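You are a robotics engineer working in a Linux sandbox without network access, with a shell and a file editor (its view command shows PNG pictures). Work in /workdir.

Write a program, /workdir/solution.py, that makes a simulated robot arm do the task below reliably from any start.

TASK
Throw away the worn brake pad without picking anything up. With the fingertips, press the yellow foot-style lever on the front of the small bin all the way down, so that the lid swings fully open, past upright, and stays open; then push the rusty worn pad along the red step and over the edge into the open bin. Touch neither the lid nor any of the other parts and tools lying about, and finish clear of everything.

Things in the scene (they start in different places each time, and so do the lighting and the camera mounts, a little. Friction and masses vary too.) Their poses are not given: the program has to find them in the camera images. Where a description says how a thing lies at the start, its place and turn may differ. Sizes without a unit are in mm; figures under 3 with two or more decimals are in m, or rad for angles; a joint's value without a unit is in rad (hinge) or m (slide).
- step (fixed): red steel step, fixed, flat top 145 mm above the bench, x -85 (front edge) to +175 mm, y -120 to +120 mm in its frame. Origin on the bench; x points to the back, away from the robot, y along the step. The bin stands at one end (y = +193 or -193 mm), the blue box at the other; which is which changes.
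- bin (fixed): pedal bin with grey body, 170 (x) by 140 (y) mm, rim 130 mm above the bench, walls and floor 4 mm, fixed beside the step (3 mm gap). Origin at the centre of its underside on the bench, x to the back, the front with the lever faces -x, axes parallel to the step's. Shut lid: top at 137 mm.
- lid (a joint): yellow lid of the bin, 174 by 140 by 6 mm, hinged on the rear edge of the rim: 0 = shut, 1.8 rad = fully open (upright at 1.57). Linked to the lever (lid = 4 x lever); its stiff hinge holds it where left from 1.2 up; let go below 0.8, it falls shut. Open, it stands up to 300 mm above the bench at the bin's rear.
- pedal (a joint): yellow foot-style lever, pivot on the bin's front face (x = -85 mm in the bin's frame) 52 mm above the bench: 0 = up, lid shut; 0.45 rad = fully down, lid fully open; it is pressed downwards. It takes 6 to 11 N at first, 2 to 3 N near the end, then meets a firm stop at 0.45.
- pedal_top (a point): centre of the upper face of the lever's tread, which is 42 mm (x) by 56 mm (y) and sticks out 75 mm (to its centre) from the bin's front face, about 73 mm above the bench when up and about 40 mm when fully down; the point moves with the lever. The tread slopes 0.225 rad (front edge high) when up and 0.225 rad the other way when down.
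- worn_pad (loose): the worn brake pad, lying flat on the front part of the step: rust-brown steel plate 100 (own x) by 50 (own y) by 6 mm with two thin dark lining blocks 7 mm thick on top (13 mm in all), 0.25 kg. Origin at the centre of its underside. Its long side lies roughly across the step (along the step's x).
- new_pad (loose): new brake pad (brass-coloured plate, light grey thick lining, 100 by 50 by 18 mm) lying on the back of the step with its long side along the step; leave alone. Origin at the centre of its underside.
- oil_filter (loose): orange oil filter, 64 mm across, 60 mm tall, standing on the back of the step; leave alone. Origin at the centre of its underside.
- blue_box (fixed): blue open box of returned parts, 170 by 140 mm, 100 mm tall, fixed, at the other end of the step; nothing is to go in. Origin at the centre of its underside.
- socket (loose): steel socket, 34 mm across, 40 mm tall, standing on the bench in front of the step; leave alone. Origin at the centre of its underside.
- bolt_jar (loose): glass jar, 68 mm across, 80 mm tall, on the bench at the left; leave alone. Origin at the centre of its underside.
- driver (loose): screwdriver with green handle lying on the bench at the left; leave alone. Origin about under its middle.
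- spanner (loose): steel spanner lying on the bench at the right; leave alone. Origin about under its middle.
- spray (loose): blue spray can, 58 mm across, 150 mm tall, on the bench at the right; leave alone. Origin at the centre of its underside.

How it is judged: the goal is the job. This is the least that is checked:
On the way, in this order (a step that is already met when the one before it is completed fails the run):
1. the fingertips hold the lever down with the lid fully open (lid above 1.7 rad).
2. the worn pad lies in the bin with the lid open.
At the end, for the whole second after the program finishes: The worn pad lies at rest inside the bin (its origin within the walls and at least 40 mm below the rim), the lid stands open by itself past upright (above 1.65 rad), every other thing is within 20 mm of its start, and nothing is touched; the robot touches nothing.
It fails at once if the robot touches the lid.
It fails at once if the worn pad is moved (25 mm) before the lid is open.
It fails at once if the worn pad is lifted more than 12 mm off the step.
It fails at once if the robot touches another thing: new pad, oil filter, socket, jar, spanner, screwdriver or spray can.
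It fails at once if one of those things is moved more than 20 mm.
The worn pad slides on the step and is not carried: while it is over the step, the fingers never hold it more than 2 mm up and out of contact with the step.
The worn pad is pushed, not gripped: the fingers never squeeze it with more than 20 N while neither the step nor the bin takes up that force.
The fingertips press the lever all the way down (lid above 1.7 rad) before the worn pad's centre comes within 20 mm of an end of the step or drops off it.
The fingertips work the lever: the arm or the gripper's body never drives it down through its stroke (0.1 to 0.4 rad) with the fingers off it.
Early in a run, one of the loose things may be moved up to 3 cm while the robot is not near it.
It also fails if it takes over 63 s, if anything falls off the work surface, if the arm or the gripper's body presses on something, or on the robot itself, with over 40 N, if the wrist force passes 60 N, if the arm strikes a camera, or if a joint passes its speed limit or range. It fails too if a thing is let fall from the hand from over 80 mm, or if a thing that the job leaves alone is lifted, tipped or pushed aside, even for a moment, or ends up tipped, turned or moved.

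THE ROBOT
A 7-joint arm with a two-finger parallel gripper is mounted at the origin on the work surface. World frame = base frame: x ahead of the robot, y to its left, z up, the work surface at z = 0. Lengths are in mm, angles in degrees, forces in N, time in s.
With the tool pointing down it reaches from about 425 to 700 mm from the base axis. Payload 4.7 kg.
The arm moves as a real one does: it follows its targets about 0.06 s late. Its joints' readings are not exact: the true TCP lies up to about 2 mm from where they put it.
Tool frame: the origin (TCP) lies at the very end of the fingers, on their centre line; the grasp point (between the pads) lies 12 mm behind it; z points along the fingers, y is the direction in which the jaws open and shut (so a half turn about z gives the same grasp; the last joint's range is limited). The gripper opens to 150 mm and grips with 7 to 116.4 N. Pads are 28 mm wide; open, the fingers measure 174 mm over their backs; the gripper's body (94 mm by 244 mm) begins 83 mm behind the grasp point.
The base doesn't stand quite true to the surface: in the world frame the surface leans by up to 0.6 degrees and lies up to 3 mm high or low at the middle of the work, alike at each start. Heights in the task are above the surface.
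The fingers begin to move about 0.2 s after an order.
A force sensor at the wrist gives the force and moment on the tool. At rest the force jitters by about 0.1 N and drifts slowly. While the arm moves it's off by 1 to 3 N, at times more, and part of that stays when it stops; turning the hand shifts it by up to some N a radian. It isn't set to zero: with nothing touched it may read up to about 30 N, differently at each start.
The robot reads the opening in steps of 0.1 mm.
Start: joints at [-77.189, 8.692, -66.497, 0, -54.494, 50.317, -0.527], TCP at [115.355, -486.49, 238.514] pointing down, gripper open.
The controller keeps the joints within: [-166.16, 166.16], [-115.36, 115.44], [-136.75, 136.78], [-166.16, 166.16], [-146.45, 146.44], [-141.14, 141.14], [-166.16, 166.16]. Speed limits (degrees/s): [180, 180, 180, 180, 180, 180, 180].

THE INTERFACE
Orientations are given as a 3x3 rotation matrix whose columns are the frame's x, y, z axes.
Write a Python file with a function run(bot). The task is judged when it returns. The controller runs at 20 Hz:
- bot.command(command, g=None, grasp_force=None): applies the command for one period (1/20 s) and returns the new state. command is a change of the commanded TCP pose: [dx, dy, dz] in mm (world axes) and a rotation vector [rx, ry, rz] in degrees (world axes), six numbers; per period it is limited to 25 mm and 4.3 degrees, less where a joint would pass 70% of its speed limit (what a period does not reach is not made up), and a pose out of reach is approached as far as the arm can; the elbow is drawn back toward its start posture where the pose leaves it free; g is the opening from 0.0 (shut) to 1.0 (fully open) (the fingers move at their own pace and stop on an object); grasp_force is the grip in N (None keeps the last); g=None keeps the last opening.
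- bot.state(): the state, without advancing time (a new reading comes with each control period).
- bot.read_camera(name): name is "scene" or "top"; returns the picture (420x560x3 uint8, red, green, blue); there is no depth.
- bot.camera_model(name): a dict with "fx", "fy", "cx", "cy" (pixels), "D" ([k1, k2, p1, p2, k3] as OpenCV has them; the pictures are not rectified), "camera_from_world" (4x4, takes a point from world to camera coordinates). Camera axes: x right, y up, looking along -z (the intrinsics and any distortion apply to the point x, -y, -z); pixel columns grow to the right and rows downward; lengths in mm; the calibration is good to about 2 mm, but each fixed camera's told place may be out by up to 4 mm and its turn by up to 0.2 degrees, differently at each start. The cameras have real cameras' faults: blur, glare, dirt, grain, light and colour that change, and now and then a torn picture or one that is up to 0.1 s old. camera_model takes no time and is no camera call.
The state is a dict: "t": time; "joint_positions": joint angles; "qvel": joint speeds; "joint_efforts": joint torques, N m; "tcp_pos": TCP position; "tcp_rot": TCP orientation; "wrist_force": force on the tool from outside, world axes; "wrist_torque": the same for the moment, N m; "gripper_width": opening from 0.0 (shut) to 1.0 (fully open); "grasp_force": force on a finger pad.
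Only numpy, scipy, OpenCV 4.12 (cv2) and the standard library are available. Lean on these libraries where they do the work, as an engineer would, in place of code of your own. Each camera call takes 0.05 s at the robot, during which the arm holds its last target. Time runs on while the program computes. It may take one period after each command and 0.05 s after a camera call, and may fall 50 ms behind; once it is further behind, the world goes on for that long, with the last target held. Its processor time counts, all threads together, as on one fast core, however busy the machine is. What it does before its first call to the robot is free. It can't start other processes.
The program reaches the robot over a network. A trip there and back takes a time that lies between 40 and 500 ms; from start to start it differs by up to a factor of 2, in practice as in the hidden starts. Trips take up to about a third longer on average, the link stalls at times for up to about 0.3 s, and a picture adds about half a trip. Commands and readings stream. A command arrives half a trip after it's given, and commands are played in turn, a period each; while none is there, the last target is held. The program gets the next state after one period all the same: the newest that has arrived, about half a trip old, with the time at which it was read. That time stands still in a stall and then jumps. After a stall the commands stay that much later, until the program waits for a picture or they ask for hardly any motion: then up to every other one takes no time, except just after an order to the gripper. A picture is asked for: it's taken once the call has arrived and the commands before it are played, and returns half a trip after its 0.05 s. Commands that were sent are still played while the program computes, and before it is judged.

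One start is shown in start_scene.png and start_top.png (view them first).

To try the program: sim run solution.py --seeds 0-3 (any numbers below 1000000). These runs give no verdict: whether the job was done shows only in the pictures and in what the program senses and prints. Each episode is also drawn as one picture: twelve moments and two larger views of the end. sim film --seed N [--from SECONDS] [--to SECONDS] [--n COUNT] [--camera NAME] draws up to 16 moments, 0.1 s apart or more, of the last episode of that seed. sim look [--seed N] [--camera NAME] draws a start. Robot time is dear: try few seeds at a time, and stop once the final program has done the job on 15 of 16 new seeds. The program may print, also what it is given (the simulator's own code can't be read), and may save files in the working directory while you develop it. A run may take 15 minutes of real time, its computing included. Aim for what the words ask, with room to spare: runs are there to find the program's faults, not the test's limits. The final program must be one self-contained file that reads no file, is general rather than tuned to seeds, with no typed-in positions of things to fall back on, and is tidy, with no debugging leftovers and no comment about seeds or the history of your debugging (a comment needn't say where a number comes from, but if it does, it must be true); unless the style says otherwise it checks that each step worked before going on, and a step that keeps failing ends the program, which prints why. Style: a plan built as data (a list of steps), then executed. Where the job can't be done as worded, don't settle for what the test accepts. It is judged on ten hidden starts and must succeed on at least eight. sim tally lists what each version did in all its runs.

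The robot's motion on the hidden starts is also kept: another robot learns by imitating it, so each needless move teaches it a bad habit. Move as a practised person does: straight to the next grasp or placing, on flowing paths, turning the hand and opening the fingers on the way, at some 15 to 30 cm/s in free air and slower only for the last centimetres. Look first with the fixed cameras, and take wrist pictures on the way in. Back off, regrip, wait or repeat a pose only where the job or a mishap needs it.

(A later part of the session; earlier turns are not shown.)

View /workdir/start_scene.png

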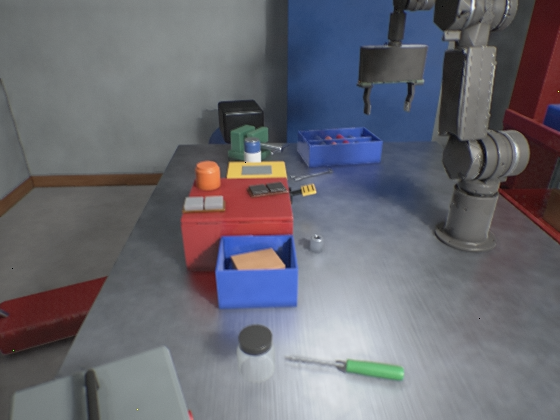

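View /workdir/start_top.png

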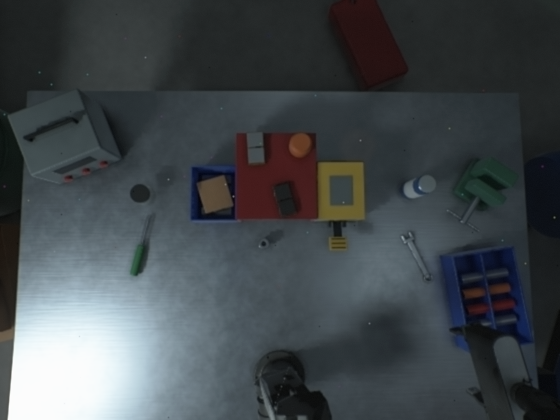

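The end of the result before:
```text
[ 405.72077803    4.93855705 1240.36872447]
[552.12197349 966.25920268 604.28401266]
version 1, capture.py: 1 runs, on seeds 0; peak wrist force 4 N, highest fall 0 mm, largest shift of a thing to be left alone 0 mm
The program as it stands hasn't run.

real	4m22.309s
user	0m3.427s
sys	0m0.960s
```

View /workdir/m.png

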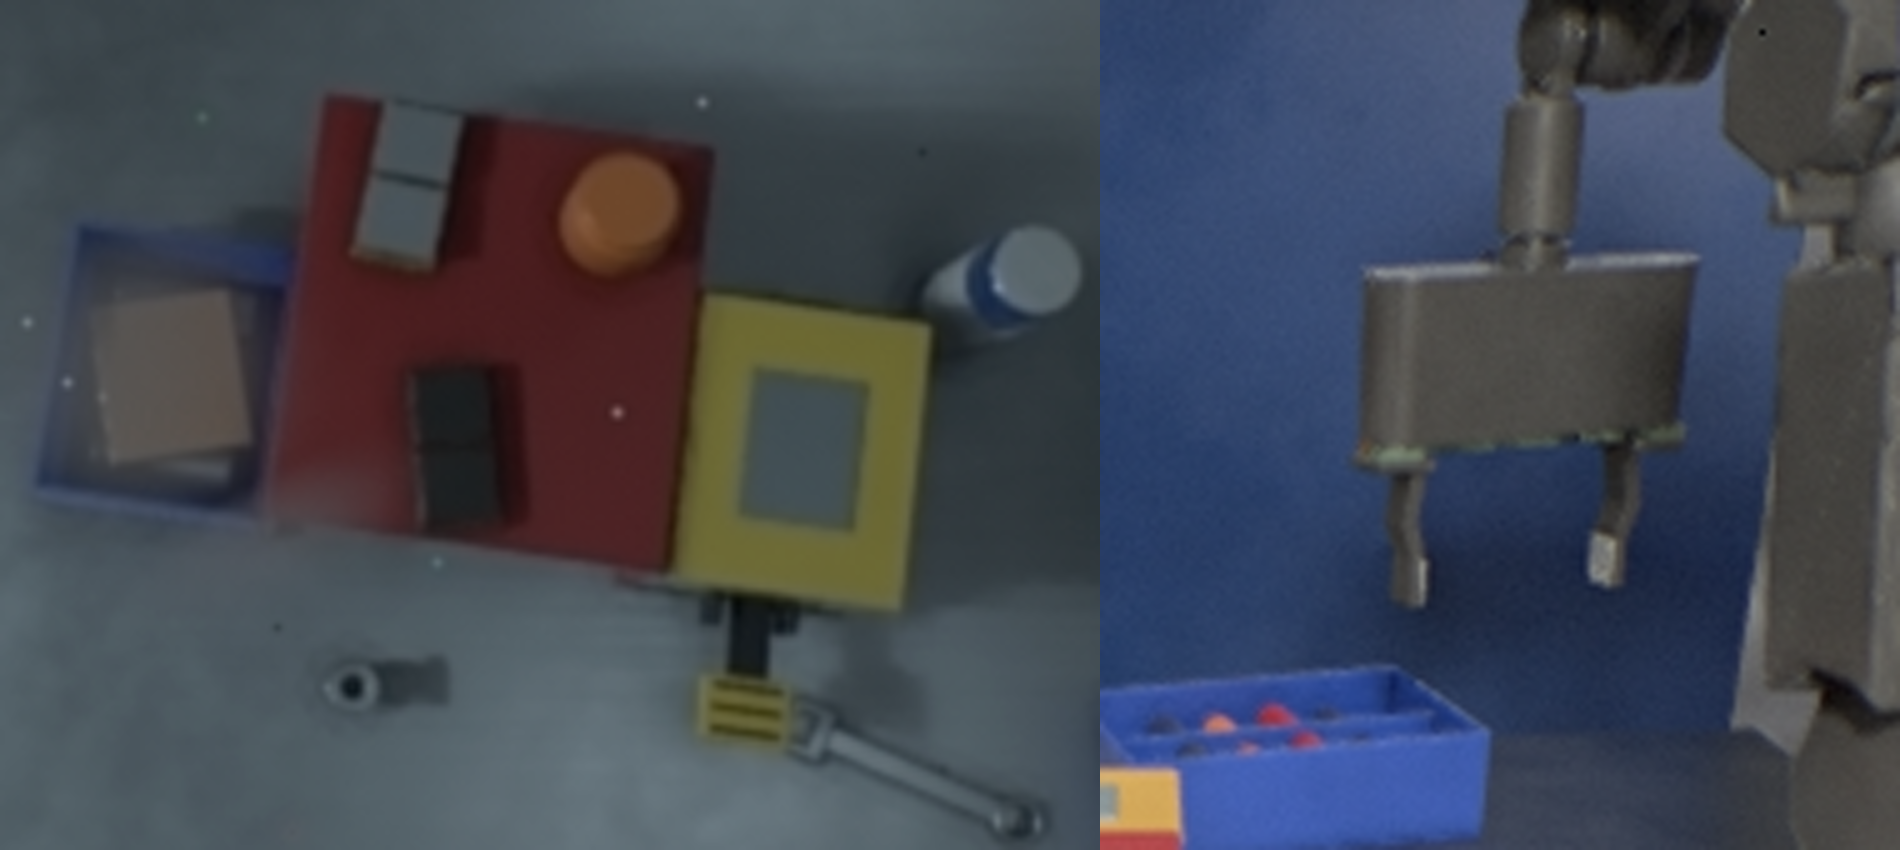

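```bash
cd /workdir; cat > vis.py <<'E'
import cv2
import numpy as np
from scipy.optimize import minimize
from scipy.spatial.transform import Rotation

STEP_TOP = 145.0
STEP_FRONT, STEP_BACK, STEP_END = -85.0, 175.0, 120.0
BIN_Y = 193.0
LID_TOP, LID_SIZE = 137.0, (174.0, 140.0)
TREAD_X, TREAD_UP, TREAD_DOWN, TREAD_SIZE = -160.0, 73.0, 40.0, (42.0, 56.0)
PAD_SIZE, PAD_HEIGHT = (100.0, 50.0), 13.0


def turn(yaw):
    c, s = np.cos(yaw), np.sin(yaw)
    return np.array([[c, -s, 0.0], [s, c, 0.0], [0.0, 0.0, 1.0]])


def place(pose, points):
    """Points given in the planar frame pose = (x, y, yaw), in that frame's parent."""
    return np.asarray(points, float) @ turn(pose[2]).T + [pose[0], pose[1], 0.0]


class View:
    """A picture from a fixed camera, read at places given in world coordinates."""

    def __init__(self, picture, model):
        self.K = np.array([[model["fx"], 0, model["cx"]], [0, model["fy"], model["cy"]], [0, 0, 1]])
        self.D = np.asarray(model["D"], float)
        self.T = np.diag([1.0, -1.0, -1.0]) @ np.asarray(model["camera_from_world"], float)[:3]
        self.rvec = cv2.Rodrigues(self.T[:, :3])[0]
        rgb = cv2.GaussianBlur(picture.astype(np.float32), (0, 0), 0.6)
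        grey = np.median(rgb[::8, ::8].reshape(-1, 3), axis=0)
        r, g, b = cv2.split(rgb * (grey.mean() / grey).astype(np.float32))
        self.light = (r + g + b) / 3 + 4
        self.red = np.clip((r - g) / self.light, 0, 1.5)
        self.yellow = np.clip((np.minimum(r, g) - b) / self.light, 0, 1.5)

    def sample(self, layer, points):
        pixels = cv2.projectPoints(points, self.rvec, self.T[:, 3], self.K, self.D)[0]
        return cv2.remap(layer, pixels.astype(np.float32), None, cv2.INTER_LINEAR).ravel()

    def plan(self, layer, pose, z, xs, ys):
        """The layer on the level plane z of a frame: rows follow xs, columns follow ys."""
        R = turn(pose[2])
        plane = np.column_stack([R[:, 1] * (ys[1] - ys[0]), R[:, 0] * (xs[1] - xs[0]),
                                 place(pose, [xs[0], ys[0], z])])
        H = self.T @ np.vstack([plane, [0, 0, 1]])
        maps = cv2.initUndistortRectifyMap(self.K, self.D, np.linalg.inv(H), np.eye(3),
                                           (len(ys), len(xs)), cv2.CV_32FC1)
        return cv2.remap(layer, *maps, cv2.INTER_LINEAR)


def outline(centre, size, band=3.0, count=12):
    """Points just inside and just outside the edges of a level rectangle."""
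    along = np.linspace(-0.4, 0.4, count)
    rings = []
    for grow in (-band, band):
        hx, hy = size[0] / 2 + grow, size[1] / 2 + grow
        rings.append([p for s in (-1, 1) for a in along
                      for p in ((s * hx, a * size[1], 0), (a * size[0], s * hy, 0))])
    return np.array(rings) + centre


def fit_outlines(view, pose, parts):
    """Refine a planar pose so that each (layer, outline) has the most contrast across its edges."""
    scale = np.array([1.0, 1.0, 0.01])

    def contrasts(p):
        values = (view.sample(layer, place(p, rings.reshape(-1, 3))).reshape(2, -1) for layer, rings in parts)
        return [np.mean(inner - outer) for inner, outer in values]

    best = minimize(lambda d: -sum(contrasts(pose + d * scale)), np.zeros(3), method="Nelder-Mead",
                    options={"initial_simplex": np.vstack([np.zeros(3), 3 * np.eye(3)]), "xatol": 0.2, "fatol": 1e-3})
    pose = pose + best.x * scale
    return pose, contrasts(pose)


def box_mask(xs, ys, yaw, centre, size):
    x, y = np.meshgrid(xs, ys, indexing="ij")
    u, v = x * np.cos(yaw) + y * np.sin(yaw) - centre[0], y * np.cos(yaw) - x * np.sin(yaw) - centre[1]
    return ((abs(u) < size[0] / 2) & (abs(v) < size[1] / 2)).astype(np.float32)


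def best_match(image, xs, ys, tx, ty, templates):
    """Slide each of {key: template} over a plan; return the best (score, x, y, key)."""
    found = []
    for key, template in templates.items():
        _, score, _, (col, row) = cv2.minMaxLoc(cv2.matchTemplate(image, template, cv2.TM_CCOEFF_NORMED))
        found.append((score, xs[row] - tx[0], ys[col] - ty[0], key))
    return max(found)


def find_station(view):
    """The step's pose in the world and the end (+1 or -1 along its y) where the bin stands."""
    xs, ys = np.arange(280.0, 920, 6), np.arange(-620.0, 620, 6)
    tx, ty = np.arange(-132.0, 216, 6), np.arange(-300.0, 301, 6)
    step_centre = ((STEP_FRONT + STEP_BACK) / 2, 0.0, STEP_TOP)
    step_size = (STEP_BACK - STEP_FRONT, 2 * STEP_END)
    layers = np.dstack([np.minimum(view.red, 0.5) / 0.5, np.minimum(view.yellow, 0.3) / 0.3])
    templates = {(yaw, side): np.dstack([box_mask(tx, ty, yaw, step_centre, step_size),
                                         box_mask(tx, ty, yaw, (0, side * BIN_Y), LID_SIZE)])
                 for yaw in np.radians(np.arange(-20, 21, 4)) for side in (-1, 1)}
    score, x, y, (yaw, side) = best_match(view.plan(layers, (0, 0, 0), STEP_TOP, xs, ys), xs, ys, tx, ty, templates)
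    pose = np.array([x, y, yaw])
    for band in (8.0, 3.0):
        pose, contrast = fit_outlines(view, pose, [
            (view.red, outline(step_centre, step_size, band)),
            (view.yellow, outline((-2.0, side * BIN_Y, LID_TOP), LID_SIZE, band)),
            (view.yellow, outline((TREAD_X, side * BIN_Y, TREAD_UP), TREAD_SIZE, band))])
    return pose, side, score, contrast


def find_pad(view, step):
    """The worn pad's pose in the step's frame."""
    xs, ys = np.arange(-126.0, 127, 3), np.arange(-150.0, 151, 3)
    tx, ty = np.arange(-63.0, 64, 3), np.arange(-51.0, 52, 3)
    templates = {yaw: 1 - box_mask(tx, ty, yaw, (0, 0), PAD_SIZE) for yaw in np.radians(np.arange(-42, 43, 6))}
    z = STEP_TOP + PAD_HEIGHT - 3
    score, x, y, yaw = best_match(view.plan(view.red, step, z, xs, ys), xs, ys, tx, ty, templates)
    guess = np.array([*place(step, [x, y, 0])[:2], step[2] + yaw])
    pose, contrast = fit_outlines(view, guess, [(-view.red, outline((0, 0, z), PAD_SIZE, 4.0))])
    return np.array([*(turn(-step[2]) @ (pose - step))[:2], pose[2] - step[2]]), score, contrast
E
cat > tv.py <<'E'
from vis import *
import pickle,glob,time
cv2.setNumThreads(1)
m=pickle.load(open('data/cap0.pkl','rb'))['top_m']
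tiles=[];rows=[]
for f in sorted(glob.glob('looks/top_*.png'),key=lambda f:int(f[10:-4])):
    im=cv2.imread(f)[...,::-1]; t=time.process_time()
    v=View(im,m); st,side,sc,con=find_station(v); t1=time.process_time(); pad,ps,pc=find_pad(v,st); t2=time.process_time()
    ped=place(st,[TREAD_X,side*BIN_Y,0])
    print(f[10:-4],np.round(st[:2]),round(np.degrees(st[2]),1),side,round(sc,2),np.round(con,2),'r',round(np.hypot(*ped[:2])),'pad',np.round(pad[:2]),round(np.degrees(pad[2])),round(ps,2),np.round(pc,2),round(t1-t,3),round(t2-t1,3))
    xs=np.arange(230,-280,-2.);ys=np.arange(420,-420,-2.)
    p=v.plan(np.ascontiguousarray(im[...,::-1]),st,145,xs,ys)
    def dr(P,c): cv2.polylines(p,[np.int32(np.c_[(420-P[:,1])/2,(230-P[:,0])/2]*16)],True,c,1,cv2.LINE_AA,4)
    sq=np.array([[1,1,0],[1,-1,0],[-1,-1,0],[-1,1,0]])/2
    dr(sq*[260,240,0]+[45,0,0],(0,255,0)); dr(place(pad,sq*[100,50,0]),(255,255,0)); dr(sq*[94,244,0]+[-160,side*193,0],(255,0,255))
    cv2.putText(p,f[10:-4],(3,15),0,.5,(0,0,255)); tiles.append(p)
for k in range(0,96,24):
    cv2.imwrite(f'm{k//24}.png',np.vstack([np.hstack(tiles[k+r*4:k+r*4+4]) for r in range(6)]))
E
python3 tv.py
```

```text
0 [ 567. -109.] -6.9 -1 0.81 [0.25 0.17 0.19] r 477 pad [-27.  15.] 12 0.76 [0.31] 0.112 0.008
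1 [524. -47.] 10.2 -1 0.8 [0.19 0.11 0.15] r 480 pad [-16. -14.] -12 0.89 [0.29] 0.064 0.008
2 [ 491. -128.] -7.8 -1 0.77 [0.25 0.15 0.13] r 427 pad [-13.  -6.] 17 0.87 [0.43] 0.099 0.01
3 [568. -32.] 1.4 -1 0.78 [0.24 0.14 0.12] r 472 pad [-14.  14.] -10 0.88 [0.36] 0.101 0.011
4 [612.  91.] -7.3 -1 0.8 [0.27 0.16 0.14] r 436 pad [-10.  27.] 15 0.88 [0.43] 0.102 0.01
5 [502. 131.] -3.0 1 0.78 [0.19 0.15 0.11] r 484 pad [-7. 27.] -4 0.91 [0.26] 0.103 0.01
6 [573. -13.] -3.9 1 0.77 [0.26 0.19 0.14] r 467 pad [-16.  27.] -15 0.88 [0.45] 0.102 0.012
7 [610. 108.] -4.5 -1 0.78 [0.28 0.14 0.16] r 441 pad [-18.   4.] 15 0.87 [0.42] 0.101 0.01
8 [538.  44.] 2.7 1 0.78 [0.34 0.17 0.15] r 435 pad [-23.  23.] -8 0.82 [0.4] 0.096 0.01
9 [636. -88.] 5.9 1 0.81 [0.2  0.16 0.12] r 465 pad [-11.  36.] -6 0.9 [0.32] 0.105 0.01
10 [588. -39.] -7.6 -1 0.81 [0.24 0.18 0.14] r 455 pad [-15.  15.] -11 0.88 [0.34] 0.104 0.01
11 [493.  89.] -8.8 1 0.77 [0.13 0.08 0.05] r 474 pad [-20. -16.] 8 0.85 [0.18] 0.096 0.01
12 [597. 149.] -5.2 -1 0.8 [0.26 0.12 0.15] r 421 pad [-17.  -5.] -2 0.85 [0.39] 0.099 0.011
13 [587. -20.] -2.5 -1 0.81 [0.21 0.11 0.12] r 467 pad [-16.  17.] 0 0.87 [0.26] 0.097 0.01
14 [546.  73.] 4.5 1 0.8 [0.21 0.14 0.07] r 449 pad [-13.  -2.] -8 0.9 [0.3] 0.097 0.011
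15 [542. -47.] -9.5 1 0.79 [0.24 0.15 0.07] r 449 pad [ -4. -21.] -4 0.88 [0.35] 0.102 0.01
100 [534.  27.] -7.3 1 0.77 [0.29 0.17 0.14] r 465 pad [-18.  13.] 18 0.87 [0.41] 0.112 0.01
101 [632.  20.] 2.6 -1 0.76 [0.32 0.13 0.15] r 514 pad [-25.  29.] -6 0.8 [0.34] 0.104 0.009
102 [609.  58.] -1.7 -1 0.79 [0.26 0.13 0.13] r 462 pad [-16.  25.] 15 0.86 [0.31] 0.104 0.009
103 [602.  80.] 6.8 1 0.77 [0.26 0.11 0.1 ] r 490 pad [-7. -5.] -8 0.91 [0.38] 0.102 0.01
104 [612. -72.] -7.3 1 0.78 [0.35 0.15 0.16] r 498 pad [ -9. -10.] -4 0.89 [0.42] 0.101 0.01
105 [610.  15.] 0.7 -1 0.79 [0.24 0.14 0.15] r 487 pad [-24.  -5.] -1 0.86 [0.29] 0.097 0.011
106 [589. -56.] 2.1 1 0.77 [0.28 0.13 0.07] r 442 pad [-16.  -1.] 8 0.82 [0.32] 0.1 0.01
107 [561.   2.] 4.0 -1 0.78 [0.27 0.16 0.13] r 462 pad [-24.   9.] -6 0.74 [0.32] 0.099 0.012
108 [ 546. -103.] -2.8 -1 0.79 [0.26 0.13 0.15] r 475 pad [-24.  32.] -8 0.82 [0.3] 0.097 0.011
109 [492.  82.] -4.8 1 0.8 [0.26 0.14 0.13] r 451 pad [-19.  22.] 17 0.84 [0.3] 0.101 0.011
110 [557.   8.] 0.1 1 0.78 [0.28 0.14 0.12] r 444 pad [-14.   7.] -1 0.87 [0.35] 0.103 0.011
111 [549.  29.] 3.3 1 0.79 [0.25 0.14 0.14] r 434 pad [-21.   0.] -7 0.85 [0.35] 0.1 0.01
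112 [568.  48.] -10.0 1 0.79 [0.26 0.17 0.13] r 518 pad [-22.  34.] -11 0.9 [0.4] 0.096 0.009
113 [ 486. -122.] 3.1 -1 0.78 [0.21 0.16 0.14] r 467 pad [-23. -11.] 11 0.8 [0.33] 0.101 0.01
114 [623. -72.] 1.8 1 0.75 [0.22 0.17 0.14] r 472 pad [-19.  25.] -2 0.89 [0.46] 0.1 0.012
115 [531. -96.] 7.7 -1 0.79 [0.21 0.12 0.14] r 504 pad [-26.   1.] 4 0.84 [0.25] 0.098 0.01
116 [533. -74.] 9.7 -1 0.81 [0.16 0.07 0.1 ] r 502 pad [-11. -27.] 15 0.9 [0.19] 0.105 0.01
117 [550. -72.] -1.1 -1 0.78 [0.3  0.17 0.18] r 467 pad [-11.  25.] 4 0.9 [0.45] 0.1 0.01
118 [594. -61.] -1.8 -1 0.81 [0.23 0.14 0.12] r 495 pad [-20.   2.] -1 0.88 [0.29] 0.107 0.01
119 [538.  -3.] -7.4 1 0.76 [0.24 0.19 0.14] r 455 pad [-24.  13.] -12 0.89 [0.37] 0.101 0.009
120 [ 603. -112.] 2.7 1 0.79 [0.18 0.15 0.12] r 440 pad [-22.  11.] 1 0.83 [0.34] 0.098 0.01
121 [547. -85.] 3.0 -1 0.79 [0.23 0.14 0.13] r 489 pad [-19.  20.] 6 0.86 [0.3] 0.097 0.01
122 [622. -77.] -4.6 1 0.79 [0.26 0.11 0.12] r 495 pad [-21.  23.] -8 0.8 [0.33] 0.098 0.011
123 [608. -59.] -4.5 -1 0.83 [0.14 0.08 0.11] r 495 pad [-28.  11.] 16 0.72 [0.16] 0.1 0.011
124 [594. -95.] 4.5 1 0.79 [0.25 0.15 0.12] r 428 pad [-21.  21.] 6 0.87 [0.33] 0.099 0.009
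125 [651.  27.] -2.4 -1 0.81 [0.2  0.11 0.1 ] r 508 pad [-14. -13.] -10 0.9 [0.25] 0.097 0.009
126 [621. -60.] 8.3 1 0.8 [0.26 0.17 0.14] r 448 pad [-18. -13.] -13 0.86 [0.33] 0.108 0.01
127 [577.  -6.] 6.1 1 0.78 [0.16 0.12 0.08] r 432 pad [-18.  24.] 3 0.87 [0.22] 0.099 0.011
128 [580.  37.] -2.2 1 0.77 [0.31 0.16 0.15] r 488 pad [-16. -17.] 17 0.88 [0.36] 0.1 0.01
129 [ 507. -101.] 9.1 -1 0.77 [0.24 0.16 0.13] r 494 pad [-20.  28.] 8 0.89 [0.36] 0.097 0.011
130 [ 601. -136.] -2.4 1 0.77 [0.26 0.13 0.12] r 453 pad [-23.  31.] -1 0.81 [0.32] 0.102 0.009
131 [512.   2.] -7.8 1 0.76 [0.26 0.14 0.12] r 437 pad [-22.  14.] 19 0.81 [0.35] 0.104 0.01
132 [519. 103.] 7.4 1 0.8 [0.28 0.14 0.12] r 433 pad [-2. 14.] 10 0.88 [0.34] 0.102 0.01
133 [561.  17.] 2.0 -1 0.78 [0.26 0.16 0.13] r 447 pad [-18. -16.] 9 0.88 [0.37] 0.099 0.011
134 [573. -44.] 5.1 1 0.79 [0.27 0.14 0.12] r 419 pad [-18.  21.] -8 0.87 [0.37] 0.103 0.01
135 [591. -30.] 8.3 1 0.79 [0.24 0.16 0.11] r 428 pad [-10. -10.] 17 0.91 [0.37] 0.098 0.01
136 [618. -49.] -0.6 -1 0.78 [0.31 0.14 0.14] r 515 pad [-22.   8.] 6 0.88 [0.36] 0.098 0.01
137 [ 647. -159.] 1.3 1 0.79 [0.21 0.14 0.09] r 484 pad [-10. -11.] 8 0.87 [0.35] 0.102 0.01
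138 [601.  89.] 9.3 -1 0.78 [0.31 0.16 0.13] r 491 pad [-19.   1.] -7 0.83 [0.37] 0.1 0.009
139 [586. -84.] -9.1 -1 0.8 [0.17 0.1  0.11] r 469 pad [-15. -22.] 5 0.87 [0.28] 0.103 0.009
140 [570.  32.] -5.2 1 0.78 [0.25 0.12 0.14] r 490 pad [-19.   8.] -14 0.88 [0.37] 0.104 0.01
141 [571.   3.] -4.5 -1 0.78 [0.31 0.15 0.15] r 433 pad [-21.  12.] -12 0.9 [0.44] 0.101 0.012
142 [614. -29.] 7.1 1 0.76 [0.3  0.15 0.13] r 454 pad [-18.  22.] 14 0.9 [0.49] 0.104 0.009
143 [554.  -5.] 4.5 -1 0.77 [0.33 0.13 0.16] r 460 pad [-21.  18.] 4 0.9 [0.42] 0.097 0.01
144 [588. -47.] -4.7 -1 0.8 [0.24 0.14 0.14] r 471 pad [-25.  21.] 13 0.82 [0.37] 0.097 0.009
145 [554.   9.] -2.3 -1 0.8 [0.25 0.13 0.14] r 425 pad [-13. -26.] 3 0.89 [0.33] 0.099 0.01
146 [584.  45.] -1.8 -1 0.79 [0.22 0.16 0.14] r 441 pad [-18.  22.] 4 0.89 [0.35] 0.1 0.01
147 [ 608. -101.] -0.2 1 0.78 [0.27 0.15 0.13] r 458 pad [-20. -21.] -14 0.8 [0.35] 0.109 0.01
148 [574.  70.] 6.9 -1 0.8 [0.25 0.13 0.17] r 460 pad [-20.  -5.] 14 0.86 [0.43] 0.1 0.009
149 [593. -27.] 4.1 -1 0.8 [0.26 0.12 0.14] r 503 pad [ -7. -19.] 12 0.88 [0.37] 0.1 0.01
150 [587.  56.] -5.3 1 0.8 [0.18 0.14 0.11] r 518 pad [-20.  -5.] 1 0.89 [0.22] 0.103 0.009
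151 [601. -87.] 0.9 1 0.78 [0.26 0.12 0.1 ] r 450 pad [-20. -15.] 7 0.85 [0.26] 0.106 0.009
152 [ 618. -159.] 1.0 1 0.78 [0.24 0.17 0.11] r 455 pad [-20. -14.] 15 0.83 [0.33] 0.102 0.01
153 [558.  77.] 6.0 -1 0.82 [0.18 0.1  0.13] r 440 pad [-7. -9.] -3 0.88 [0.34] 0.103 0.011
154 [553. -75.] -5.0 -1 0.77 [0.32 0.17 0.16] r 455 pad [-20. -29.] 8 0.86 [0.42] 0.099 0.01
155 [572. 112.] 3.0 -1 0.77 [0.23 0.15 0.16] r 432 pad [-27.  -1.] 16 0.86 [0.4] 0.107 0.01
156 [ 472. -174.] -5.1 -1 0.8 [0.2  0.15 0.12] r 460 pad [-11. -15.] -5 0.9 [0.27] 0.103 0.01
157 [611. -17.] -5.9 -1 0.79 [0.25 0.14 0.11] r 473 pad [-21.  17.] 13 0.89 [0.39] 0.108 0.011
158 [589. -29.] 3.5 -1 0.82 [0.16 0.12 0.14] r 498 pad [-26.  18.] -12 0.81 [0.19] 0.101 0.01
159 [601.  83.] -2.7 -1 0.8 [0.27 0.13 0.12] r 445 pad [-19.  -2.] 8 0.85 [0.33] 0.102 0.01
160 [606.  46.] -0.8 1 0.76 [0.3  0.16 0.1 ] r 509 pad [-23.  -5.] 19 0.81 [0.18] 0.102 0.01
161 [583. -82.] -2.9 -1 0.79 [0.27 0.15 0.12] r 492 pad [-17. -14.] 8 0.88 [0.35] 0.093 0.01
162 [ 637. -117.] 2.9 1 0.78 [0.27 0.16 0.11] r 472 pad [ -3. -20.] 1 0.9 [0.38] 0.096 0.01
163 [639.  -1.] 7.6 -1 0.78 [0.27 0.14 0.13] r 549 pad [-20.   6.] -11 0.85 [0.36] 0.068 0.006
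164 [606. -27.] -4.3 -1 0.82 [0.21 0.14 0.13] r 479 pad [-10.   9.] -3 0.9 [0.31] 0.085 0.009
165 [573.  48.] 7.0 -1 0.8 [0.15 0.12 0.13] r 467 pad [-22.  18.] -1 0.89 [0.2] 0.08 0.005
166 [524.  50.] -7.0 1 0.76 [0.26 0.14 0.06] r 468 pad [-8. 30.] -16 0.89 [0.39] 0.067 0.006
167 [541. -90.] -5.6 -1 0.78 [0.26 0.18 0.15] r 450 pad [-25.  -0.] 0 0.76 [0.34] 0.069 0.007
168 [517. -78.] 5.3 -1 0.79 [0.23 0.13 0.13] r 471 pad [-21. -18.] -10 0.77 [0.22] 0.067 0.008
169 [489. -70.] 4.9 -1 0.79 [0.25 0.14 0.13] r 443 pad [-18. -10.] 13 0.86 [0.4] 0.068 0.006
170 [548. 100.] 6.4 1 0.79 [0.18 0.1  0.07] r 459 pad [-18.  -1.] 0 0.87 [0.2] 0.106 0.011
171 [621.  54.] -1.8 -1 0.79 [0.22 0.14 0.13] r 474 pad [-22. -19.] 6 0.86 [0.29] 0.108 0.01
172 [507.  51.] -3.5 1 0.77 [0.31 0.18 0.13] r 439 pad [-25.  21.] 13 0.86 [0.49] 0.113 0.011
173 [605.  37.] 0.7 -1 0.78 [0.22 0.15 0.13] r 475 pad [-18.  -7.] 5 0.81 [0.32] 0.119 0.012
174 [560. -40.] -1.3 1 0.76 [0.31 0.16 0.12] r 434 pad [-25.   2.] -10 0.88 [0.44] 0.114 0.011
175 [545. -19.] -5.4 1 0.78 [0.21 0.18 0.06] r 446 pad [-5. 33.] -9 0.9 [0.31] 0.113 0.011
176 [576. -82.] 6.3 -1 0.79 [0.25 0.14 0.12] r 526 pad [-24.  29.] 7 0.83 [0.35] 0.098 0.01
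177 [523. -12.] -2.2 1 0.8 [0.14 0.1  0.08] r 415 pad [-17.  30.] -6 0.86 [0.17] 0.097 0.009
178 [534. -67.] 5.4 -1 0.81 [0.24 0.12 0.12] r 479 pad [-7. -6.] 6 0.89 [0.32] 0.097 0.009
179 [594.  15.] -6.4 -1 0.82 [0.21 0.12 0.13] r 443 pad [-19.  23.] -19 0.85 [0.29] 0.102 0.009
```

View /workdir/m0.png

View /workdir/m1.png

View /workdir/m2.png

View /workdir/m3.png

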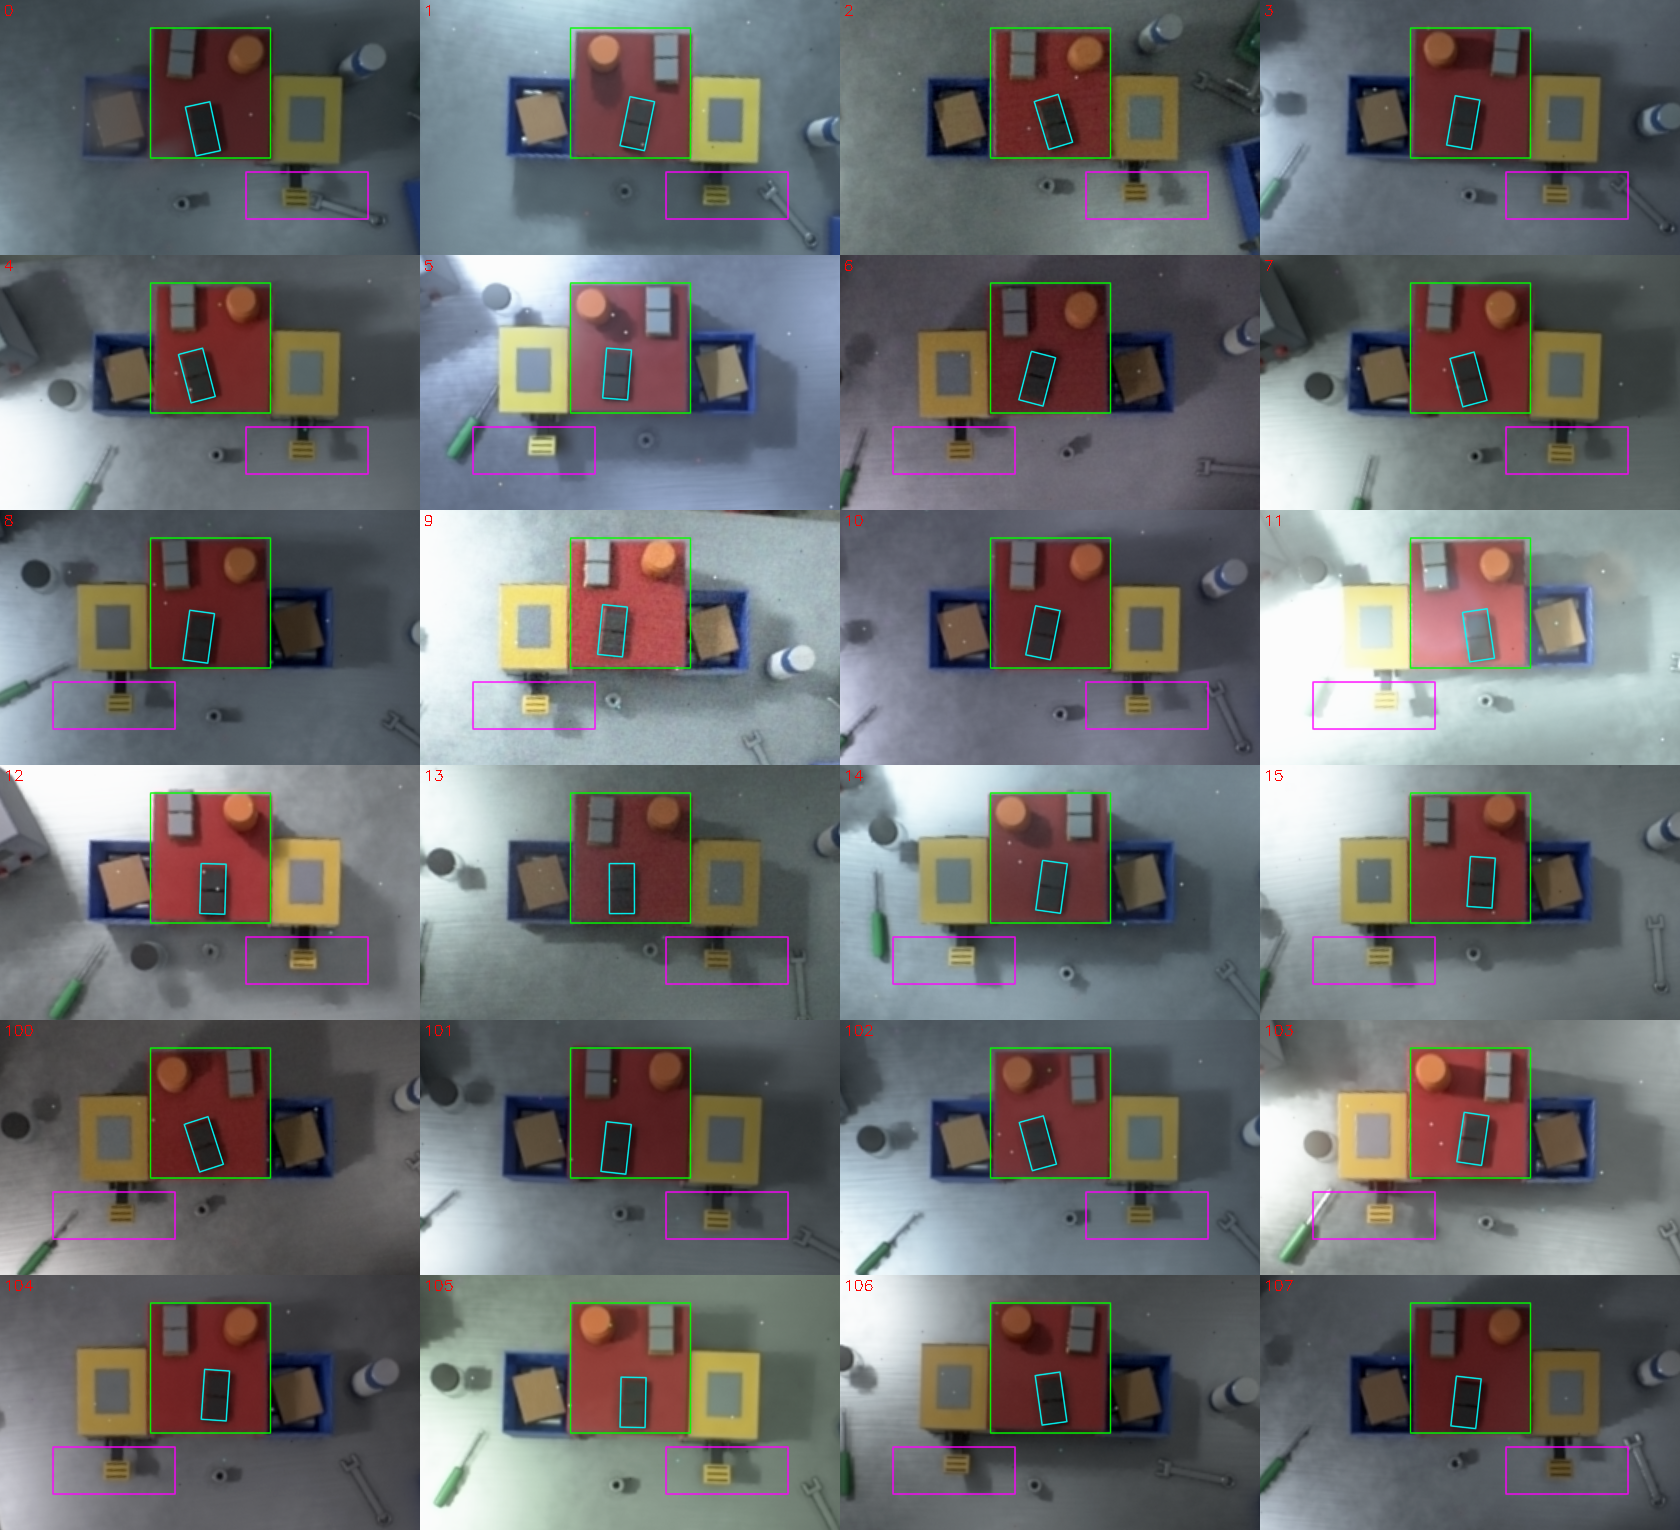

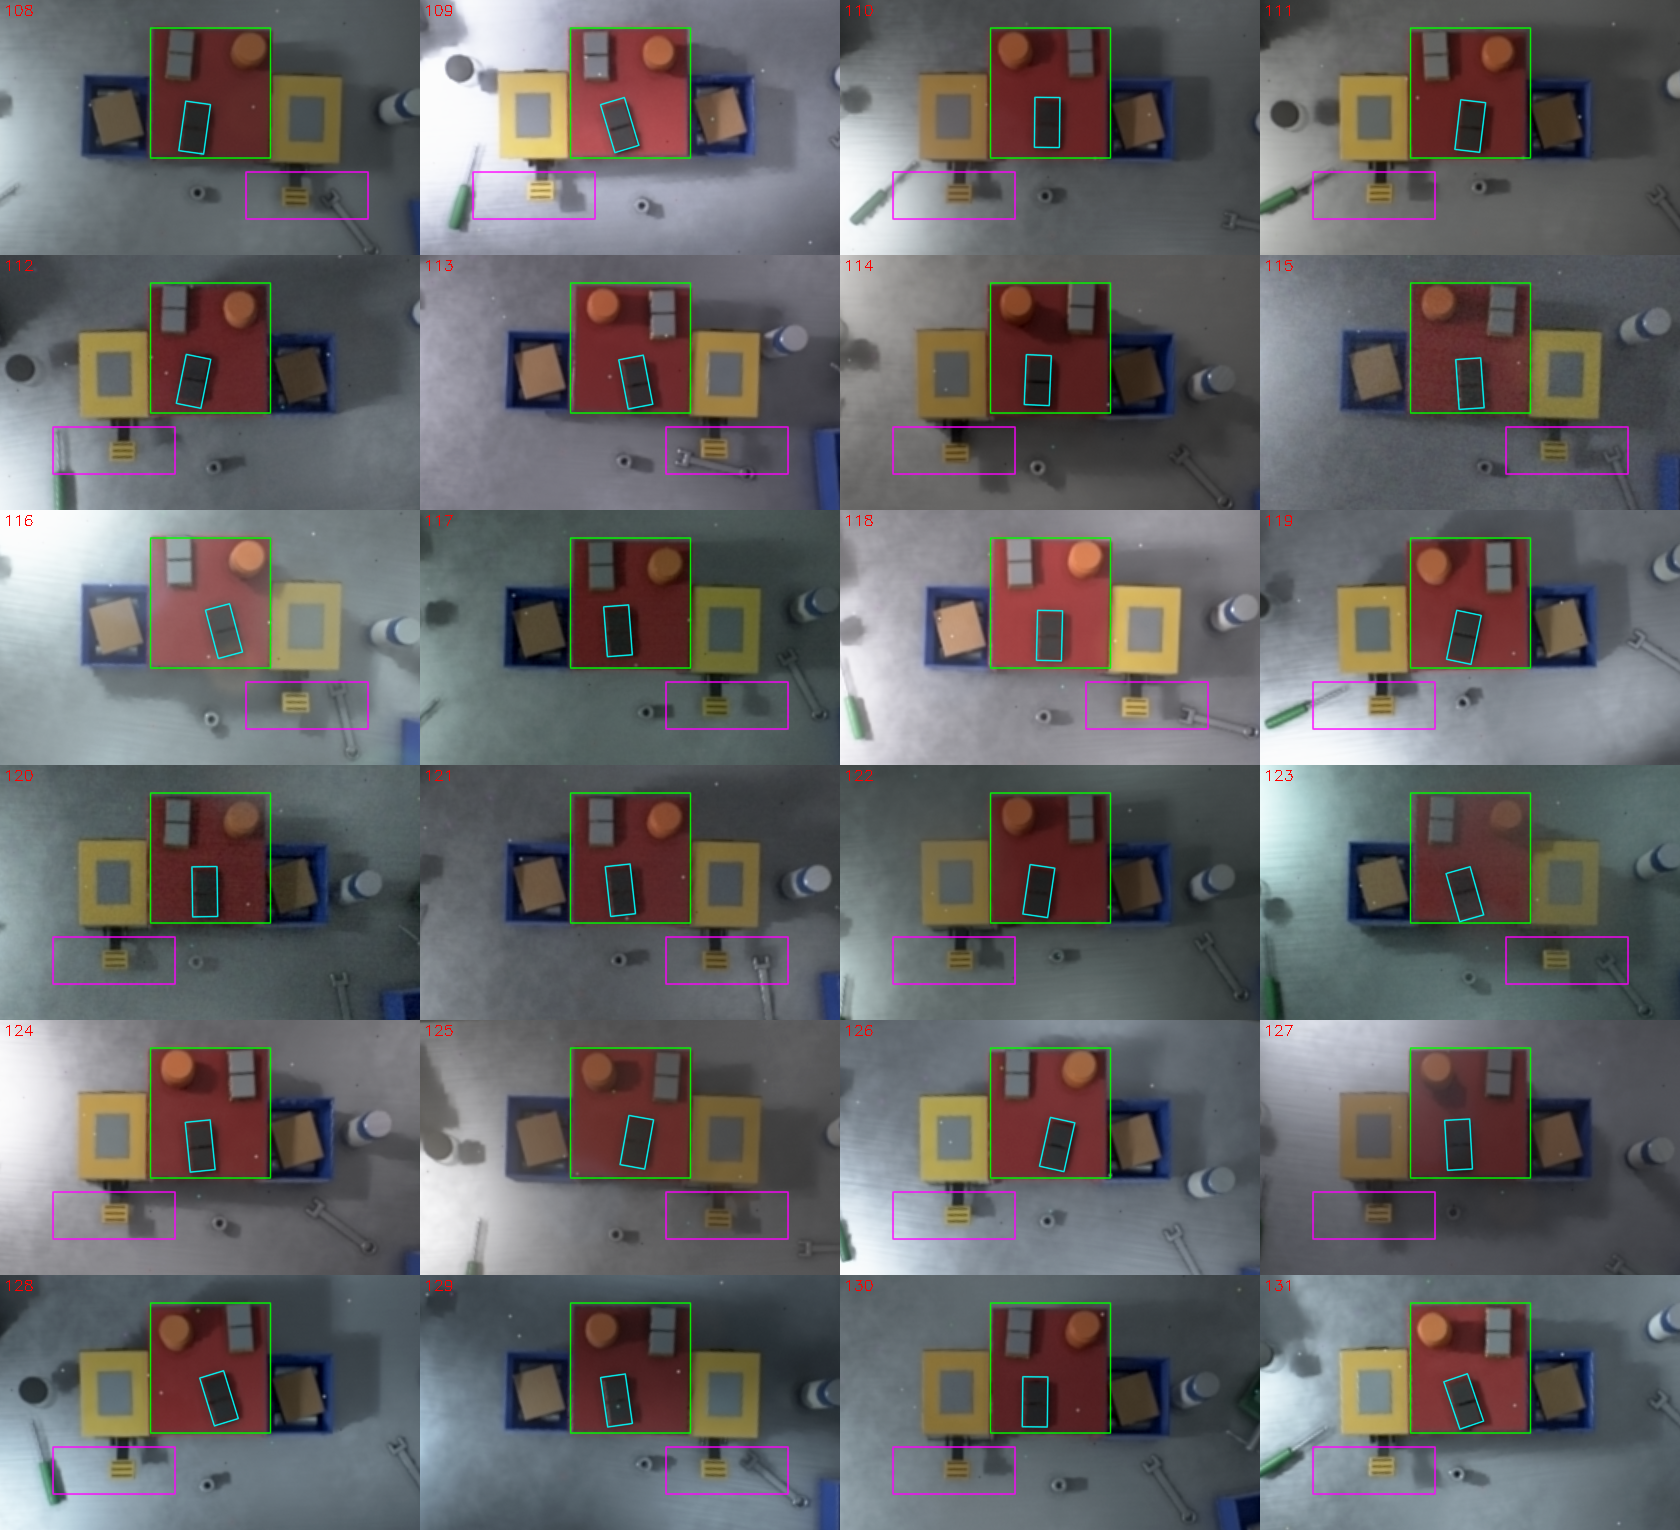

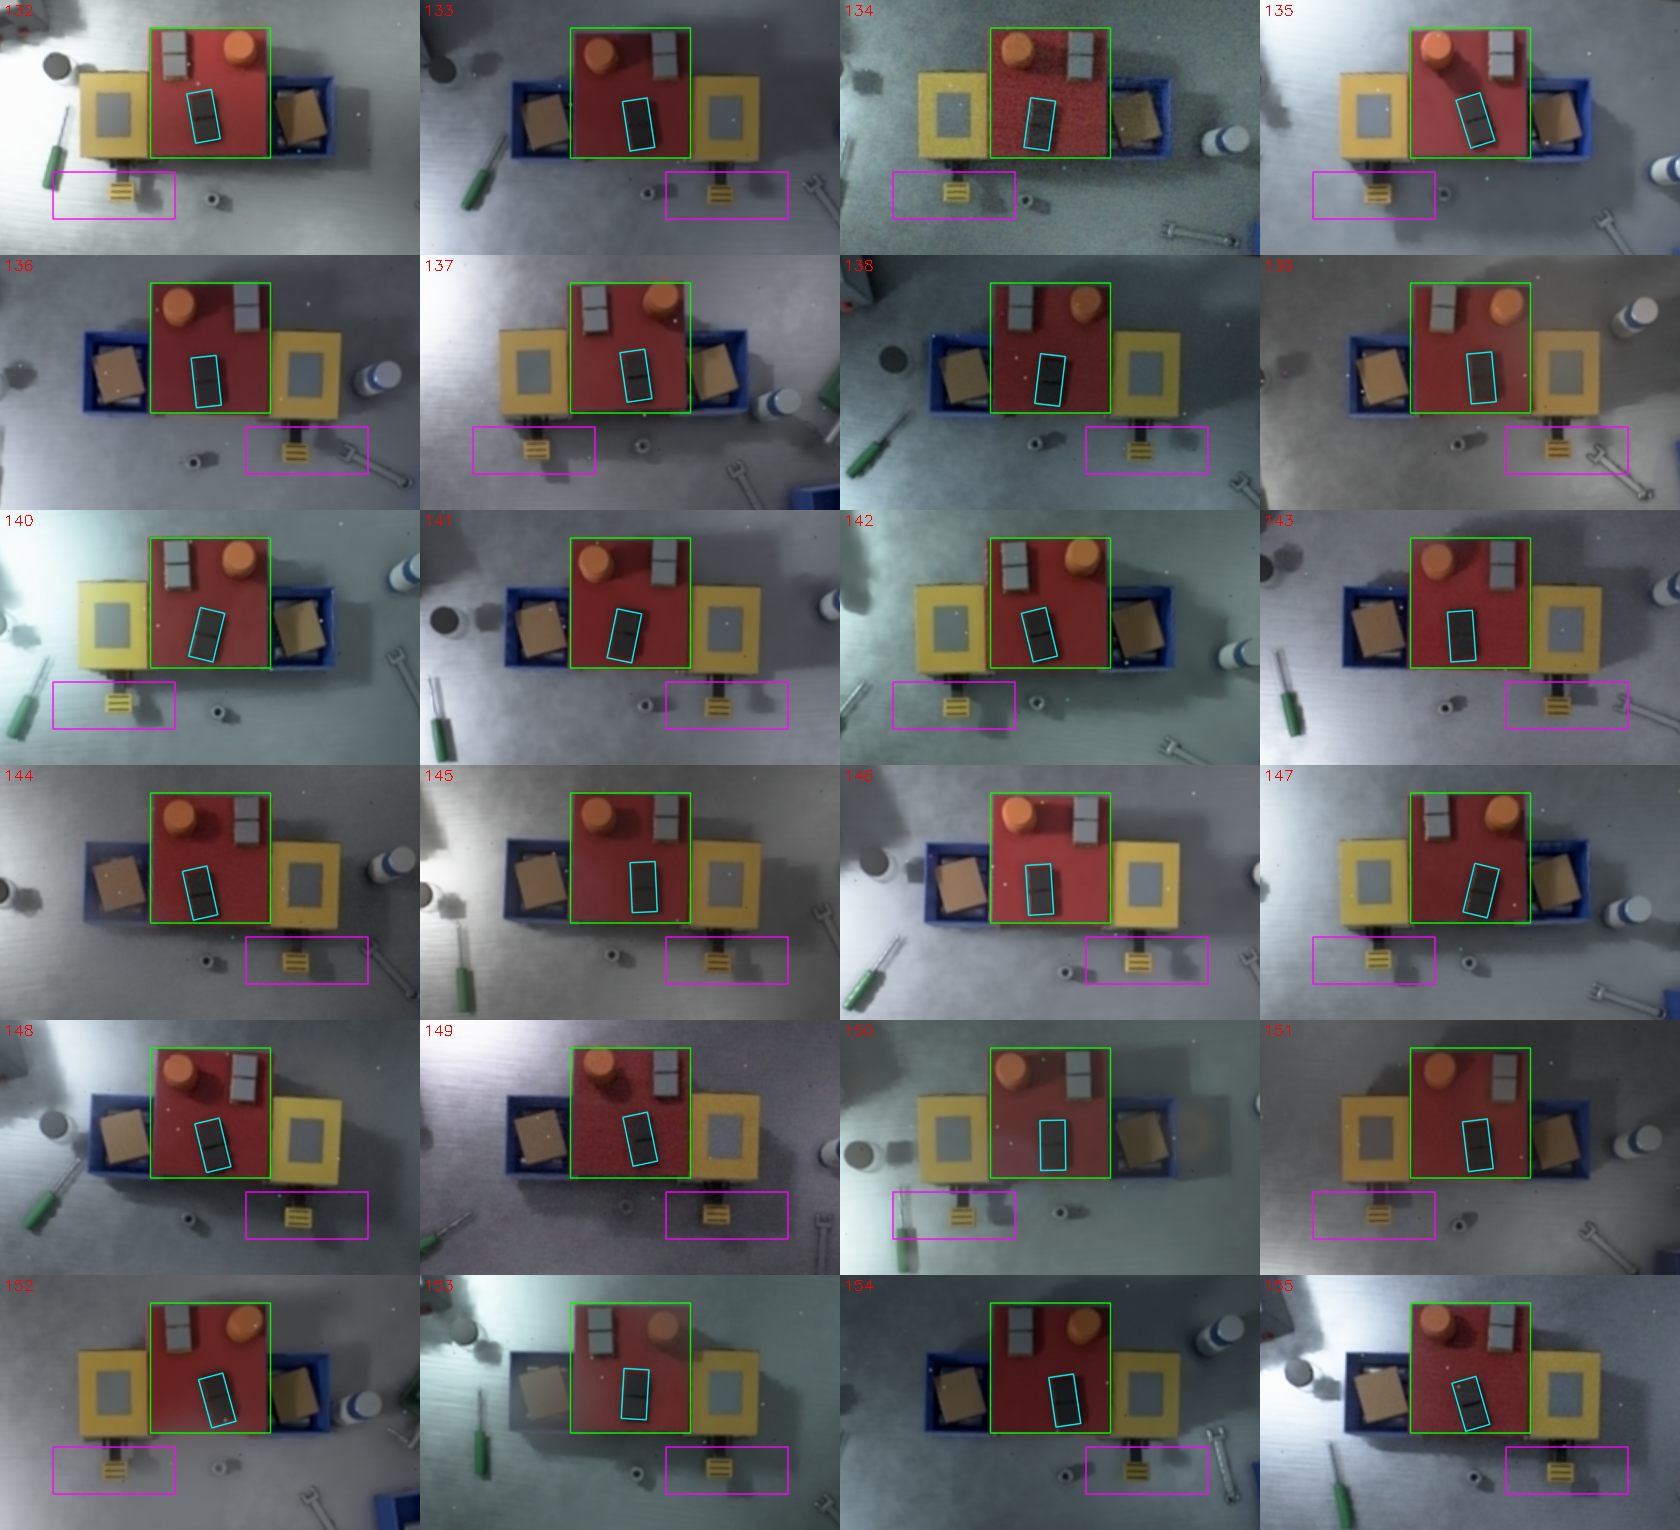

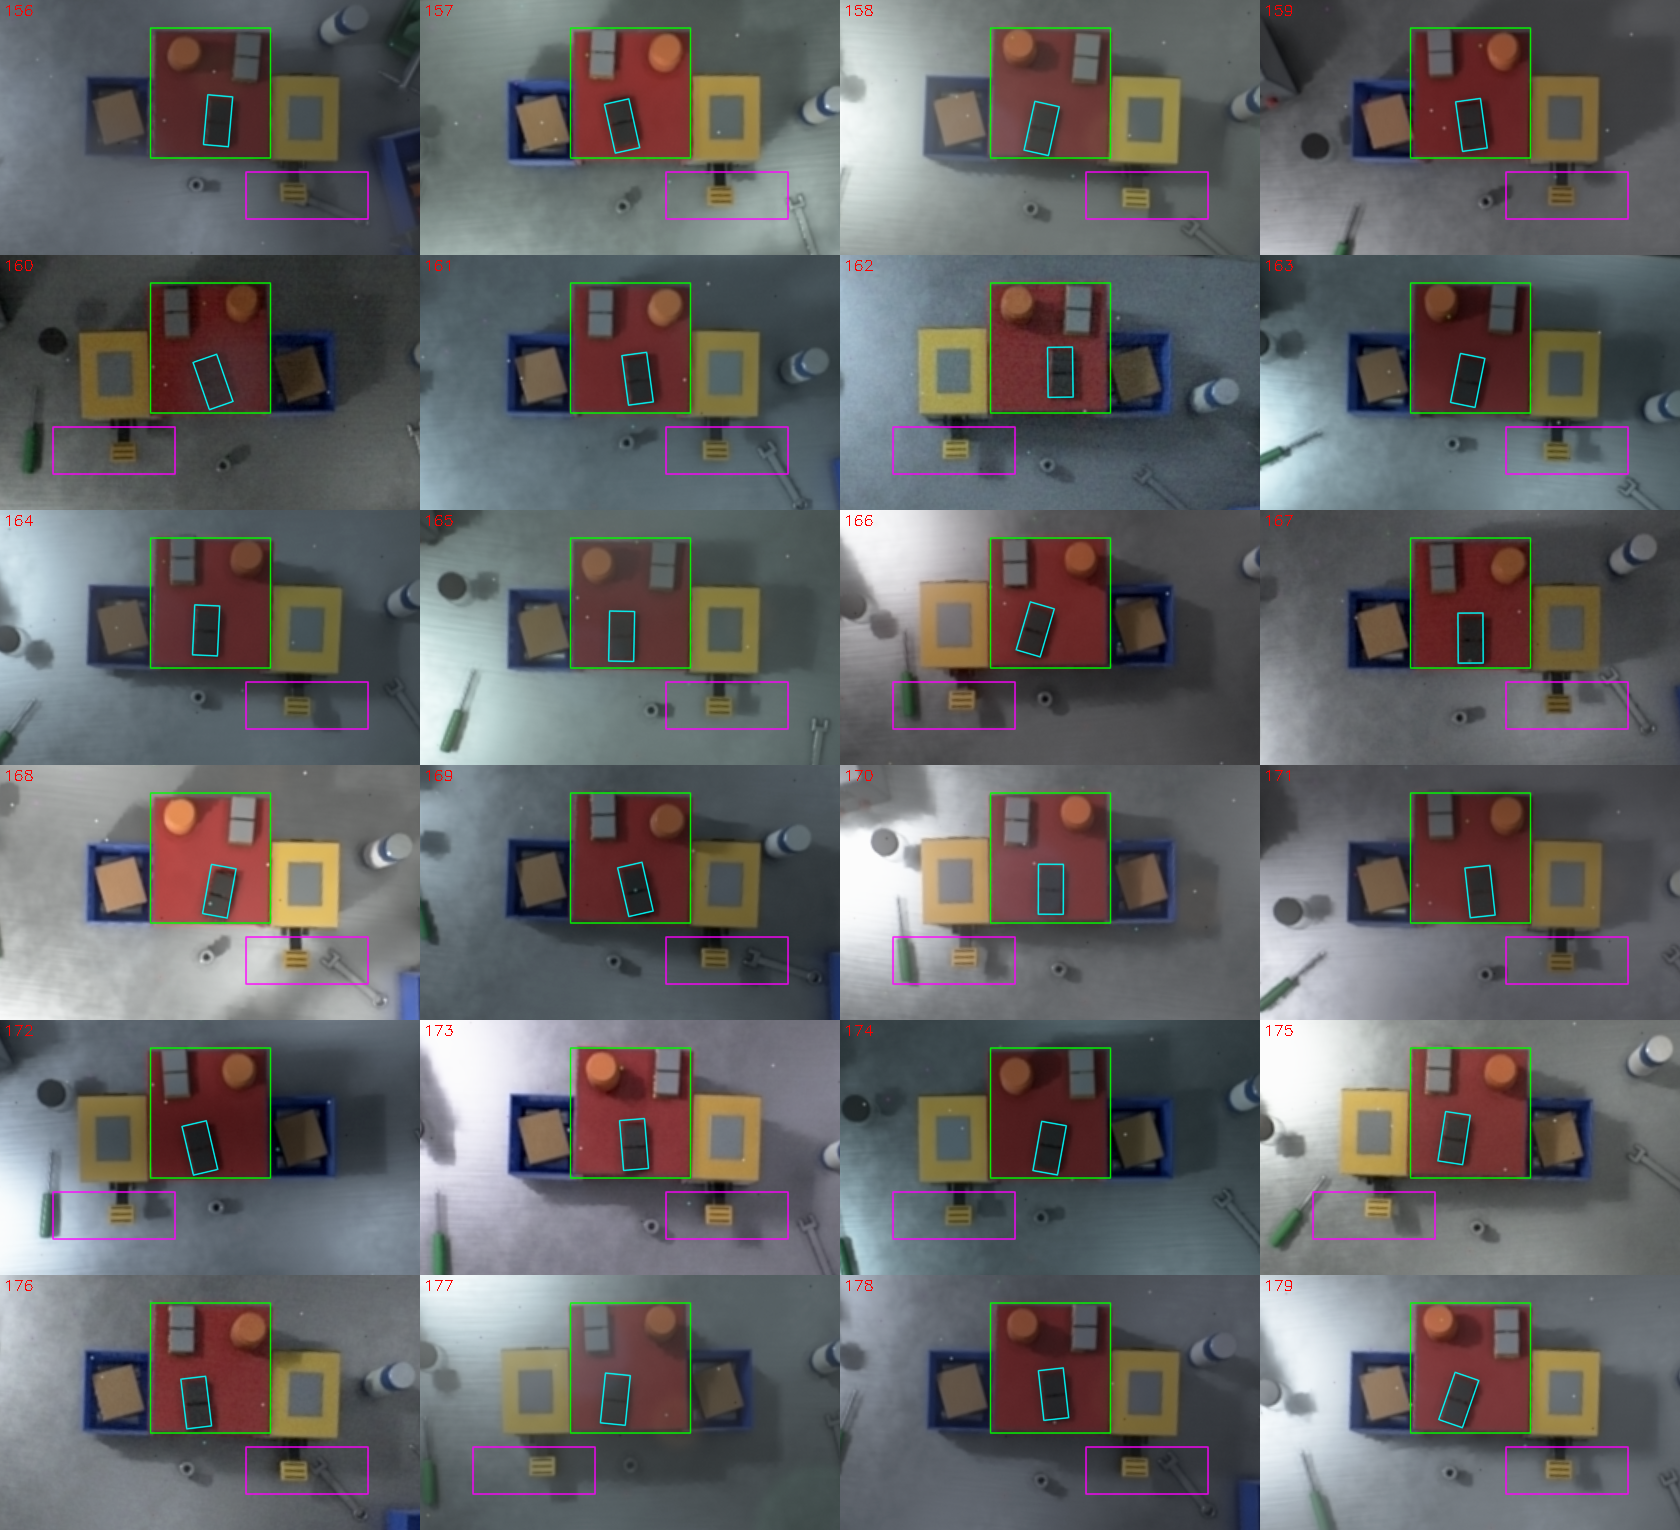

